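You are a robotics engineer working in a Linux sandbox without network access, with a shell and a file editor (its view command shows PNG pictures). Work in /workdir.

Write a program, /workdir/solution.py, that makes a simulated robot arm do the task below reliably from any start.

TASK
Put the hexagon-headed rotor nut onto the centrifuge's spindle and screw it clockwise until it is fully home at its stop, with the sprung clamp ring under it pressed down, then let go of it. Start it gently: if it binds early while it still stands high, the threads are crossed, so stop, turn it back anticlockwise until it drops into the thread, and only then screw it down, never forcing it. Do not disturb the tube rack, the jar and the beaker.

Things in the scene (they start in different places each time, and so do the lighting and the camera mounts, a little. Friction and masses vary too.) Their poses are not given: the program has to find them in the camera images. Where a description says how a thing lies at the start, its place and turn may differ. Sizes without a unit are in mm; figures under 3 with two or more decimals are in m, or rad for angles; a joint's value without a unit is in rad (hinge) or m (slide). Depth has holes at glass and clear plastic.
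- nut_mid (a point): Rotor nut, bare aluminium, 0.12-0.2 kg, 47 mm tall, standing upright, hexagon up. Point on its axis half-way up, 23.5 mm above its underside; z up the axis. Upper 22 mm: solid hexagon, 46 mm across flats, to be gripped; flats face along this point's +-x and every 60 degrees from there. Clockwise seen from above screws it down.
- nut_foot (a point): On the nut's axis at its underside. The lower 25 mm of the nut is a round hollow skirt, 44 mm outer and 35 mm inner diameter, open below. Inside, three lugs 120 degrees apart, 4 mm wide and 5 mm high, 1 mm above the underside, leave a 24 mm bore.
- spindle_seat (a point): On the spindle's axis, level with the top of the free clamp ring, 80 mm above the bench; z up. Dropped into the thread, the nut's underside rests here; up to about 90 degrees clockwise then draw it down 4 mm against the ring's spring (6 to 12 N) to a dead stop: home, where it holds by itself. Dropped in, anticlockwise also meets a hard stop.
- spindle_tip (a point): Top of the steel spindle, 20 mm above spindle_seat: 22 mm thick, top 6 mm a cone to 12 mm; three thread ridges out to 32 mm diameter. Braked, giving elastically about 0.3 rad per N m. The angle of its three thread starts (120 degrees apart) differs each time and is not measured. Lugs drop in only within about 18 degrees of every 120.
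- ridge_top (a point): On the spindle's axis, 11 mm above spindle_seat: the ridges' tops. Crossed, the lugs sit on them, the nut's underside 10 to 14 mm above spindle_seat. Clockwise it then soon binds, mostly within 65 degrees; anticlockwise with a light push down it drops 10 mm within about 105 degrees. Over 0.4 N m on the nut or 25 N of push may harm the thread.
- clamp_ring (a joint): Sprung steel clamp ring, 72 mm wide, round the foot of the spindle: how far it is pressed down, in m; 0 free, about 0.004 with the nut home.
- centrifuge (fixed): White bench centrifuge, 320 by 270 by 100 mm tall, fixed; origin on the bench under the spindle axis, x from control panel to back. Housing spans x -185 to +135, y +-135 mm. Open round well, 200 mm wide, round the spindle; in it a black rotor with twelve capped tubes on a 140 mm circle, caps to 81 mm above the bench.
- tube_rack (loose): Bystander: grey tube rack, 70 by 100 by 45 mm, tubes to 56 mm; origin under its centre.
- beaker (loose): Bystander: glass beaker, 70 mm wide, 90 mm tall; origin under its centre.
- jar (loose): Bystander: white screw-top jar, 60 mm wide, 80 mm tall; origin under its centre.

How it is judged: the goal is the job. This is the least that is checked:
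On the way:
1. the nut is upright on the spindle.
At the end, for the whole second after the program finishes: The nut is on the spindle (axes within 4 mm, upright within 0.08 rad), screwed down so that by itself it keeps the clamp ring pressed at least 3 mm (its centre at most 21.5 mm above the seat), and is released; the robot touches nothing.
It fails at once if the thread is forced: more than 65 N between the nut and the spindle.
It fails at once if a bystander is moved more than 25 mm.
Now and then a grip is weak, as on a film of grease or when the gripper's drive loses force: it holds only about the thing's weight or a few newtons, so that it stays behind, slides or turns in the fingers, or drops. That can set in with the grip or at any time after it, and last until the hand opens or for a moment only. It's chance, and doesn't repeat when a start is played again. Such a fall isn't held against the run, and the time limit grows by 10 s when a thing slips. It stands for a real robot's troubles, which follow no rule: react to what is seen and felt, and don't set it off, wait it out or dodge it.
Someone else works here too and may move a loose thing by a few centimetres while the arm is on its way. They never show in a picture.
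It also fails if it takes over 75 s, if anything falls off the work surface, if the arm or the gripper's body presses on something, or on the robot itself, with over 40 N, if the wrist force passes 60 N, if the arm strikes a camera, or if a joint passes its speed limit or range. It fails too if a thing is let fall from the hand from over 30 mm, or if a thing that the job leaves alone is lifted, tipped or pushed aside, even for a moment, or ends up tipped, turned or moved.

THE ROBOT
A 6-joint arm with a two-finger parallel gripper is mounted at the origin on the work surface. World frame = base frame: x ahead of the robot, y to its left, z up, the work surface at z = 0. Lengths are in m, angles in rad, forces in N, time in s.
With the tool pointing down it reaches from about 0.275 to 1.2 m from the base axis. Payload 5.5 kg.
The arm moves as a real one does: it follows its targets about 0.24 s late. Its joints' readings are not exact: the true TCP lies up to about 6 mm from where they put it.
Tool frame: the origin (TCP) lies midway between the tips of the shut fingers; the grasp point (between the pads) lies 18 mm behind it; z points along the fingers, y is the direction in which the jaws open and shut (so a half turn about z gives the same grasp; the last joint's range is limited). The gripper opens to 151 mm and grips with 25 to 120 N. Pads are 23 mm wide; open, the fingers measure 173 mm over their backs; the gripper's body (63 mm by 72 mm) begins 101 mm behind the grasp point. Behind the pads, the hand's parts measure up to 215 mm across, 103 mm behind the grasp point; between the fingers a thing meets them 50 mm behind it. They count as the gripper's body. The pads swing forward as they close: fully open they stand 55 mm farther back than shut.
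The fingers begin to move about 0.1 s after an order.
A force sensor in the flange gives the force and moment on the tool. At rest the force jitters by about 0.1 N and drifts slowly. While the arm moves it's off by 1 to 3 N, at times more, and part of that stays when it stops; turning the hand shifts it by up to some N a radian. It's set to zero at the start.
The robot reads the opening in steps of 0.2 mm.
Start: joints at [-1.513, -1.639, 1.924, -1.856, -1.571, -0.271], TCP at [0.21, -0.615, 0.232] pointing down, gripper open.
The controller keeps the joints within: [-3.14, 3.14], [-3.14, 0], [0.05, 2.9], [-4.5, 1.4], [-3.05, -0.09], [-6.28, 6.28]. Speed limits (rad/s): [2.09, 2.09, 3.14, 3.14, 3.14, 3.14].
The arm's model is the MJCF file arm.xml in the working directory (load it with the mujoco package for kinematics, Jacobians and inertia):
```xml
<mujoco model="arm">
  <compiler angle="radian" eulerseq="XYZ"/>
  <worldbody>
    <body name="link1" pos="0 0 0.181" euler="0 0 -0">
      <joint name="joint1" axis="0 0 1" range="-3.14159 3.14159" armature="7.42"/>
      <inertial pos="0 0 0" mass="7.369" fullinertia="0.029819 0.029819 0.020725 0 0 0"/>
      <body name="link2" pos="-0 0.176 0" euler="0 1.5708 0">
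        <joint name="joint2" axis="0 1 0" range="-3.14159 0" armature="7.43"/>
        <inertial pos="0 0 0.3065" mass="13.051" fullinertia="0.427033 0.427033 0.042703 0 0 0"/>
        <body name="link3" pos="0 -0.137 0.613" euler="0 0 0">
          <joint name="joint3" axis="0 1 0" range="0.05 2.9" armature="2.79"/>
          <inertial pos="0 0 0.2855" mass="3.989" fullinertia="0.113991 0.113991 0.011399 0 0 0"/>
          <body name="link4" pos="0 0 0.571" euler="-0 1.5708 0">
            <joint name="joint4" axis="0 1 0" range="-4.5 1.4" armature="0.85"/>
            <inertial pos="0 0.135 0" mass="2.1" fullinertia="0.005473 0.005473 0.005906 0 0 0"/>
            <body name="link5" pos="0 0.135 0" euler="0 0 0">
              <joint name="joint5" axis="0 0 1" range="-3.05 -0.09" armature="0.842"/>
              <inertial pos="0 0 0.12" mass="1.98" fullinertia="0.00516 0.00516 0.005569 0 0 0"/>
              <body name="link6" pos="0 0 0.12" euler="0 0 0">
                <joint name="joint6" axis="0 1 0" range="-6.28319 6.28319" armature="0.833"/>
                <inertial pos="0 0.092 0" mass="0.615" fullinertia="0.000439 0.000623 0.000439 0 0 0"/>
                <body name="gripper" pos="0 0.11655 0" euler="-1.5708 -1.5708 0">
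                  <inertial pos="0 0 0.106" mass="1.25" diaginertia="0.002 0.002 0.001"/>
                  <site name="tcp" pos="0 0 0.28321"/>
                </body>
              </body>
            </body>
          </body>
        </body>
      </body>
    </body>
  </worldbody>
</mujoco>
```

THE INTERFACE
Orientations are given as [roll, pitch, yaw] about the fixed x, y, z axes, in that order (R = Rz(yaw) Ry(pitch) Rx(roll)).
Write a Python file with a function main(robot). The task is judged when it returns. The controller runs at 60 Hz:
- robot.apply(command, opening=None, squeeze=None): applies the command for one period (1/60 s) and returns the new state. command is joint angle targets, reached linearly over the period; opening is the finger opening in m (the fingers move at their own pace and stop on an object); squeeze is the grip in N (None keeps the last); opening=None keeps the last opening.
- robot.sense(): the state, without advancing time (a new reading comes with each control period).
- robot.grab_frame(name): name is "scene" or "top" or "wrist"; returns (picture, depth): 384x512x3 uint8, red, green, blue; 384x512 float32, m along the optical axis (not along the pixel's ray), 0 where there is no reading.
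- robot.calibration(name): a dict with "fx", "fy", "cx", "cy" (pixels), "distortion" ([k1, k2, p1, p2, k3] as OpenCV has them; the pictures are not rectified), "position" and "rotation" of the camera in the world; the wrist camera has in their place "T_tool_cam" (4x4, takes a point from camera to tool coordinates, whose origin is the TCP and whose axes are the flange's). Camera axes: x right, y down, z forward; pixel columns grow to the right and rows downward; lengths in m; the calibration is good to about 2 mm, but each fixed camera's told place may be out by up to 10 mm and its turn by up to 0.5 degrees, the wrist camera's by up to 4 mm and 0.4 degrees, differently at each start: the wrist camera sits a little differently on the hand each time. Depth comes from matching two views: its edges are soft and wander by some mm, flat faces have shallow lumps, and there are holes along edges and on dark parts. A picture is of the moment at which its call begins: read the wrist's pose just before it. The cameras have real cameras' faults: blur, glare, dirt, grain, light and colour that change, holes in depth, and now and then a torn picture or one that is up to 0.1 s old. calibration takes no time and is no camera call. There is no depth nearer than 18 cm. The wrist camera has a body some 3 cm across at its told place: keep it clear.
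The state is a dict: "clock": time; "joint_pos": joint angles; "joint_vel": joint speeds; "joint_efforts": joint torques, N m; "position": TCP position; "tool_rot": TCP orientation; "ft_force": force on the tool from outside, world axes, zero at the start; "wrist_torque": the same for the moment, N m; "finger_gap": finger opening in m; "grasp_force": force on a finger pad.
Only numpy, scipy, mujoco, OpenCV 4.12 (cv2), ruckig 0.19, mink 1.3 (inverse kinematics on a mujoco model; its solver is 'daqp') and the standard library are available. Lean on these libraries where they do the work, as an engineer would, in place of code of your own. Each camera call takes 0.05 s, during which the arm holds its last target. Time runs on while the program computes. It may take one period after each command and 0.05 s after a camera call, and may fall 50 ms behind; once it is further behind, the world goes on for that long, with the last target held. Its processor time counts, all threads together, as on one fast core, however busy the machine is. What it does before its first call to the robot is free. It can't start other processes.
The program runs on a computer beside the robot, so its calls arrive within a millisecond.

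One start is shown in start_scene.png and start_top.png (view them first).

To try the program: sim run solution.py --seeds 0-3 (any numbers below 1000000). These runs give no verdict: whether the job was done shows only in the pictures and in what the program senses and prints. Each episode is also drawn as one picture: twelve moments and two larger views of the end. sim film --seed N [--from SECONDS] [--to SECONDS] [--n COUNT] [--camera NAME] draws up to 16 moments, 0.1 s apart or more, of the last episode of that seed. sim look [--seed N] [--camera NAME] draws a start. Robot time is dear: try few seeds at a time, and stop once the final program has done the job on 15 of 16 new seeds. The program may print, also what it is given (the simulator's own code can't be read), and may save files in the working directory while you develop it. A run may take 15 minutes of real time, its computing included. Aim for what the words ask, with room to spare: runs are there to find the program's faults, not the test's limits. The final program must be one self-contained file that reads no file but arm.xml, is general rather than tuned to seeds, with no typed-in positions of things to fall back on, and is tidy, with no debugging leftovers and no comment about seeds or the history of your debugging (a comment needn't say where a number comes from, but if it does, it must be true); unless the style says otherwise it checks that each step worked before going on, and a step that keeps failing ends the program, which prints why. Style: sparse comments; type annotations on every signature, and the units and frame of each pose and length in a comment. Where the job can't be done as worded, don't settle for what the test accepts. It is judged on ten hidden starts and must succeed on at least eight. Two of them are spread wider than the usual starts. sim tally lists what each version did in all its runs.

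View /workdir/start_scene.png

View /workdir/start_top.png

```bash
cd /workdir; ls -la; cat arm.xml; sim --help; sim run --help; sim film --help; sim look --help; nproc; python -V
```

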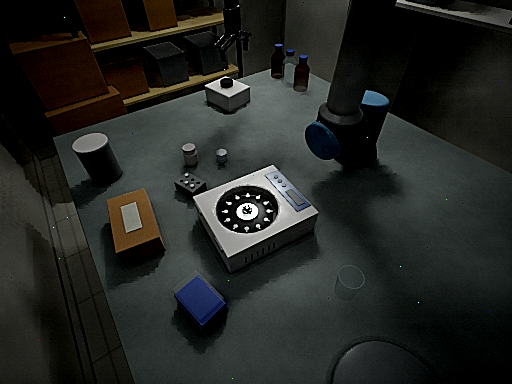

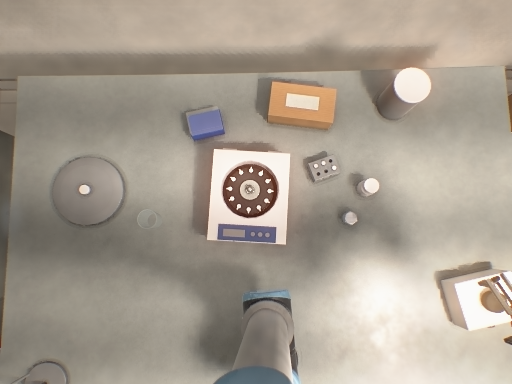

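```text
total 484
drwxr-xr-x  3 agent agent   4096 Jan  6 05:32 .
drwxr-xr-x 23 root  root    4096 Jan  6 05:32 ..
-rw-r--r--  1 agent agent   1917 Jan  1  1970 arm.xml
drwxr-xr-x  2 agent agent   4096 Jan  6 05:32 pics
-rw-r--r--  1 agent agent 279825 Jan  1  1970 start_scene.png
-rw-r--r--  1 agent agent 195089 Jan  1  1970 start_top.png
<mujoco model="arm">
  <compiler angle="radian" eulerseq="XYZ"/>
  <worldbody>
    <body name="link1" pos="0 0 0.181" euler="0 0 -0">
      <joint name="joint1" axis="0 0 1" range="-3.14159 3.14159" armature="7.42"/>
      <inertial pos="0 0 0" mass="7.369" fullinertia="0.029819 0.029819 0.020725 0 0 0"/>
      <body name="link2" pos="-0 0.176 0" euler="0 1.5708 0">
        <joint name="joint2" axis="0 1 0" range="-3.14159 0" armature="7.43"/>
        <inertial pos="0 0 0.3065" mass="13.051" fullinertia="0.427033 0.427033 0.042703 0 0 0"/>
        <body name="link3" pos="0 -0.137 0.613" euler="0 0 0">
          <joint name="joint3" axis="0 1 0" range="0.05 2.9" armature="2.79"/>
          <inertial pos="0 0 0.2855" mass="3.989" fullinertia="0.113991 0.113991 0.011399 0 0 0"/>
          <body name="link4" pos="0 0 0.571" euler="-0 1.5708 0">
            <joint name="joint4" axis="0 1 0" range="-4.5 1.4" armature="0.85"/>
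            <inertial pos="0 0.135 0" mass="2.1" fullinertia="0.005473 0.005473 0.005906 0 0 0"/>
            <body name="link5" pos="0 0.135 0" euler="0 0 0">
              <joint name="joint5" axis="0 0 1" range="-3.05 -0.09" armature="0.842"/>
              <inertial pos="0 0 0.12" mass="1.98" fullinertia="0.00516 0.00516 0.005569 0 0 0"/>
              <body name="link6" pos="0 0 0.12" euler="0 0 0">
                <joint name="joint6" axis="0 1 0" range="-6.28319 6.28319" armature="0.833"/>
                <inertial pos="0 0.092 0" mass="0.615" fullinertia="0.000439 0.000623 0.000439 0 0 0"/>
                <body name="gripper" pos="0 0.11655 0" euler="-1.5708 -1.5708 0">
                  <inertial pos="0 0 0.106" mass="1.25" diaginertia="0.002 0.002 0.001"/>
                  <site name="tcp" pos="0 0 0.28321"/>
                </body>
              </body>
            </body>
          </body>
        </body>
      </body>
    </body>
  </worldbody>
</mujoco>usage: sim [-h] {run,look,film,tally} ...

positional arguments:
  {run,look,film,tally}

options:
  -h, --help            show this help message and exit
usage: sim run [-h] [--seeds SEEDS] [--film] program

positional arguments:
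  program

options:
  -h, --help     show this help message and exit
  --seeds SEEDS
  --film
usage: sim film [-h] [--seed SEED] [--from START] [--to STOP] [--n N]
                [--camera CAMERA]

options:
  -h, --help       show this help message and exit
  --seed SEED
  --from START
  --to STOP
  --n N
  --camera CAMERA
usage: sim look [-h] [--seed SEED] [--camera CAMERA]

options:
  -h, --help       show this help message and exit
  --seed SEED
  --camera CAMERA
4
Python 3.13.15
```

```bash
cd /workdir; for s in 1 2 3; do sim look --seed $s --camera top; done; sim look --seed 1 --camera wrist; sim look --seed 1; ls pics; sim tally
```

```text
picture: /workdir/pics/look_1.png
picture: /workdir/pics/look_2.png
picture: /workdir/pics/look_3.png
picture: /workdir/pics/look_4.png
picture: /workdir/pics/look_5.png
look_1.png
look_2.png
look_3.png
look_4.png
look_5.png
no runs yet
```

View /workdir/pics/look_1.png

View /workdir/pics/look_2.png

View /workdir/pics/look_3.png

View /workdir/pics/look_4.png

View /workdir/pics/look_5.png

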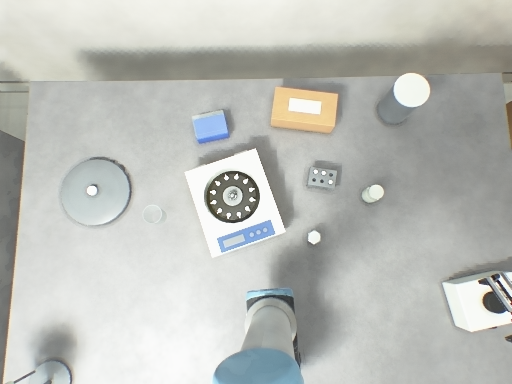

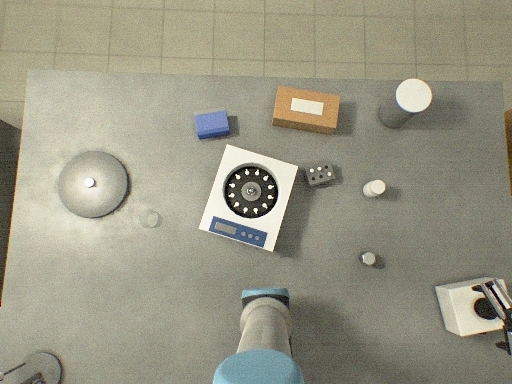

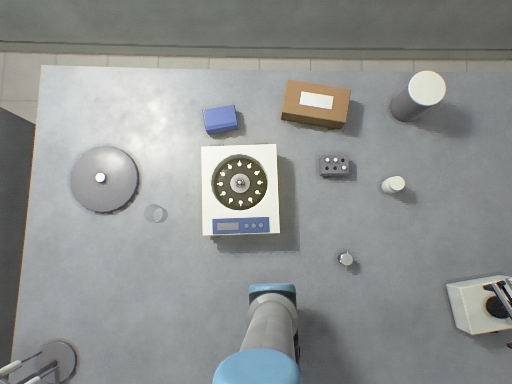

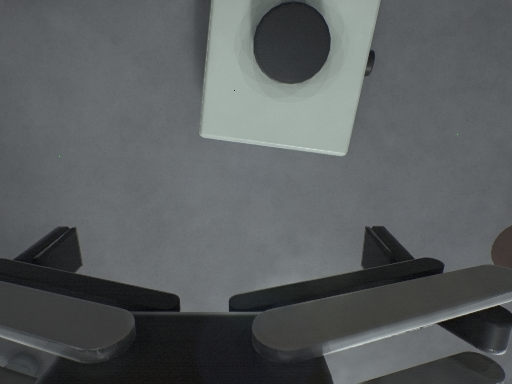

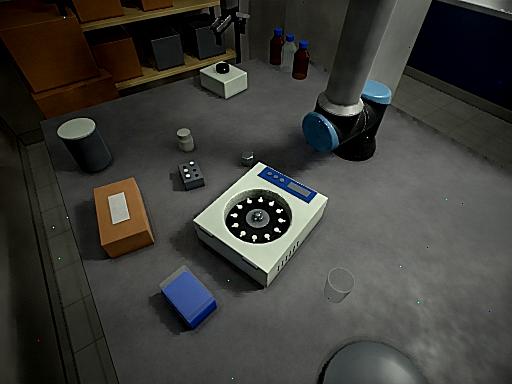

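```bash
cd /workdir; mkdir -p data dev; cat > dev/p0.py <<'E'
import numpy as np, pickle, time, os
def main(robot):
    d={'s':robot.sense()}
    for n in ('top','scene','wrist'):
        d[n]=[robot.grab_frame(n) for _ in range(3)]; d[n+'_c']=robot.calibration(n)
        print(n,d[n+'_c'])
    print(d['s'])
    k=0
    while os.path.exists(f'data/p0_{k}.pkl'):k+=1
    pickle.dump(d,open(f'data/p0_{k}.pkl','wb'))
E
time sim run dev/p0.py --seeds 1-2; ls data pics
```

```text
seed 1: ran (1.75 s)
  peaks (forces smoothed over 0.04 s; joint_speed as a share of its limit): {'wrist_N': 0.04, 'joint_speed': 0.0}
  printed:
    top {'fx': 324.48, 'fy': 324.48, 'cx': 257.34000000000003, 'cy': 202.62, 'distortion': array([0.028, 0.   , 0.   , 0.   , 0.   ]), 'position': array([0.38218276, 0.05481018, 1.23633856]), 'rotation': array([-2.99998947,  0.0062318 , -1.59065589])}
    scene {'fx': 279.648, 'fy': 279.648, 'cx': 255.64933333333332, 'cy': 197.2493333333333, 'distortion': array([0., 0., 0., 0., 0.]), 'position': array([0.87620082, 0.54758564, 0.75888349]), 'rotation': array([-2.43667515, -0.00542276,  2.54443807])}
    wrist {'fx': 348.384, 'fy': 347.424, 'cx': 248.82800000000003, 'cy': 193.676, 'distortion': array([-0.05149,  0.05464, -0.00058,  0.00043, -0.01781]), 'T_tool_cam': array([[-3.58141803e-04, -9.54440227e-01, -2.98401952e-01,
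             8.08598346e-02],
           [ 9.99999861e-01, -2.26383249e-04, -4.76111073e-04,
             1.15805351e-02],
           [ 3.86866358e-04, -2.98402081e-01,  9.54440175e-01,
            -2.22414568e-01],
           [ 0.00000000e+00,  0.00000000e+00,  0.00000000e+00,
             1.00000000e+00]])}
    {'clock': 0.0, 'joint_pos': array([-1.51299963, -1.63869877,  1.92420017, -1.85630136, -1.57079905,
           -0.27099882]), 'joint_vel': array([-1.68695266e-05,  6.89475713e-05, -6.02751516e-04, -2.27126234e-05,
            5.31033797e-04,  7.50274402e-04]), 'joint_efforts': array([ 1.95775979e-02, -4.04867219e+01, -4.71277978e+01, -4.51944302e+00,
            1.72593816e-02,  1.67755828e-02]), 'position': array([ 0.20988604, -0.61519874,  0.23201015]), 'tool_rot': array([ 3.14158906e+00, -2.76682885e-06, -1.24200080e+00]), 'ft_force': array([0., 0., 0.]), 'wrist_torque': array([0.00727618, 0.00485051, 0.00274174]), 'grasp_force': 0.0, 'finger_gap': 0.150792}
seed 2: ran (1.75 s)
  peaks (forces smoothed over 0.04 s; joint_speed as a share of its limit): {'wrist_N': 0.04, 'joint_speed': 0.0}
  printed:
    top {'fx': 324.48, 'fy': 324.48, 'cx': 257.34000000000003, 'cy': 202.62, 'distortion': array([0.028, 0.   , 0.   , 0.   , 0.   ]), 'position': array([0.39711873, 0.06985256, 1.24611696]), 'rotation': array([-3.00316761, -0.02580527, -1.5569495 ])}
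    scene {'fx': 279.648, 'fy': 279.648, 'cx': 255.64933333333332, 'cy': 197.2493333333333, 'distortion': array([0., 0., 0., 0., 0.]), 'position': array([0.88970347, 0.57721085, 0.78289229]), 'rotation': array([-2.41920647,  0.01542432,  2.56009249])}
    wrist {'fx': 348.384, 'fy': 347.424, 'cx': 248.82800000000003, 'cy': 193.676, 'distortion': array([-0.05149,  0.05464, -0.00058,  0.00043, -0.01781]), 'T_tool_cam': array([[-3.58141803e-04, -9.54440227e-01, -2.98401952e-01,
             8.08541674e-02],
           [ 9.99999861e-01, -2.26383249e-04, -4.76111073e-04,
             1.15731707e-02],
           [ 3.86866358e-04, -2.98402081e-01,  9.54440175e-01,
            -2.22417557e-01],
           [ 0.00000000e+00,  0.00000000e+00,  0.00000000e+00,
             1.00000000e+00]])}
    {'clock': 0.0, 'joint_pos': array([-1.51299671, -1.6386987 ,  1.92420157, -1.8562994 , -1.57080141,
           -0.27099708]), 'joint_vel': array([-0.0001221 , -0.00045791,  0.00065446,  0.00031687,  0.00012215,
           -0.00060651]), 'joint_efforts': array([ 1.57348533e-02, -4.05026052e+01, -4.71374202e+01, -4.52247818e+00,
           -1.01723516e-03, -1.29839268e-02]), 'position': array([ 0.2098868 , -0.61519662,  0.23200894]), 'tool_rot': array([ 3.14158770e+00,  1.16578033e-06, -1.24199962e+00]), 'ft_force': array([0., 0., 0.]), 'wrist_torque': array([-0.0001117 ,  0.00105707,  0.00079713]), 'grasp_force': 0.0, 'finger_gap': 0.150792}
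2 run
data:
p0_0.pkl
p0_1.pkl

pics:
look_1.png
look_2.png
look_3.png
look_4.png
look_5.png

real	0m5.052s
user	0m0.022s
sys	0m0.007s
```

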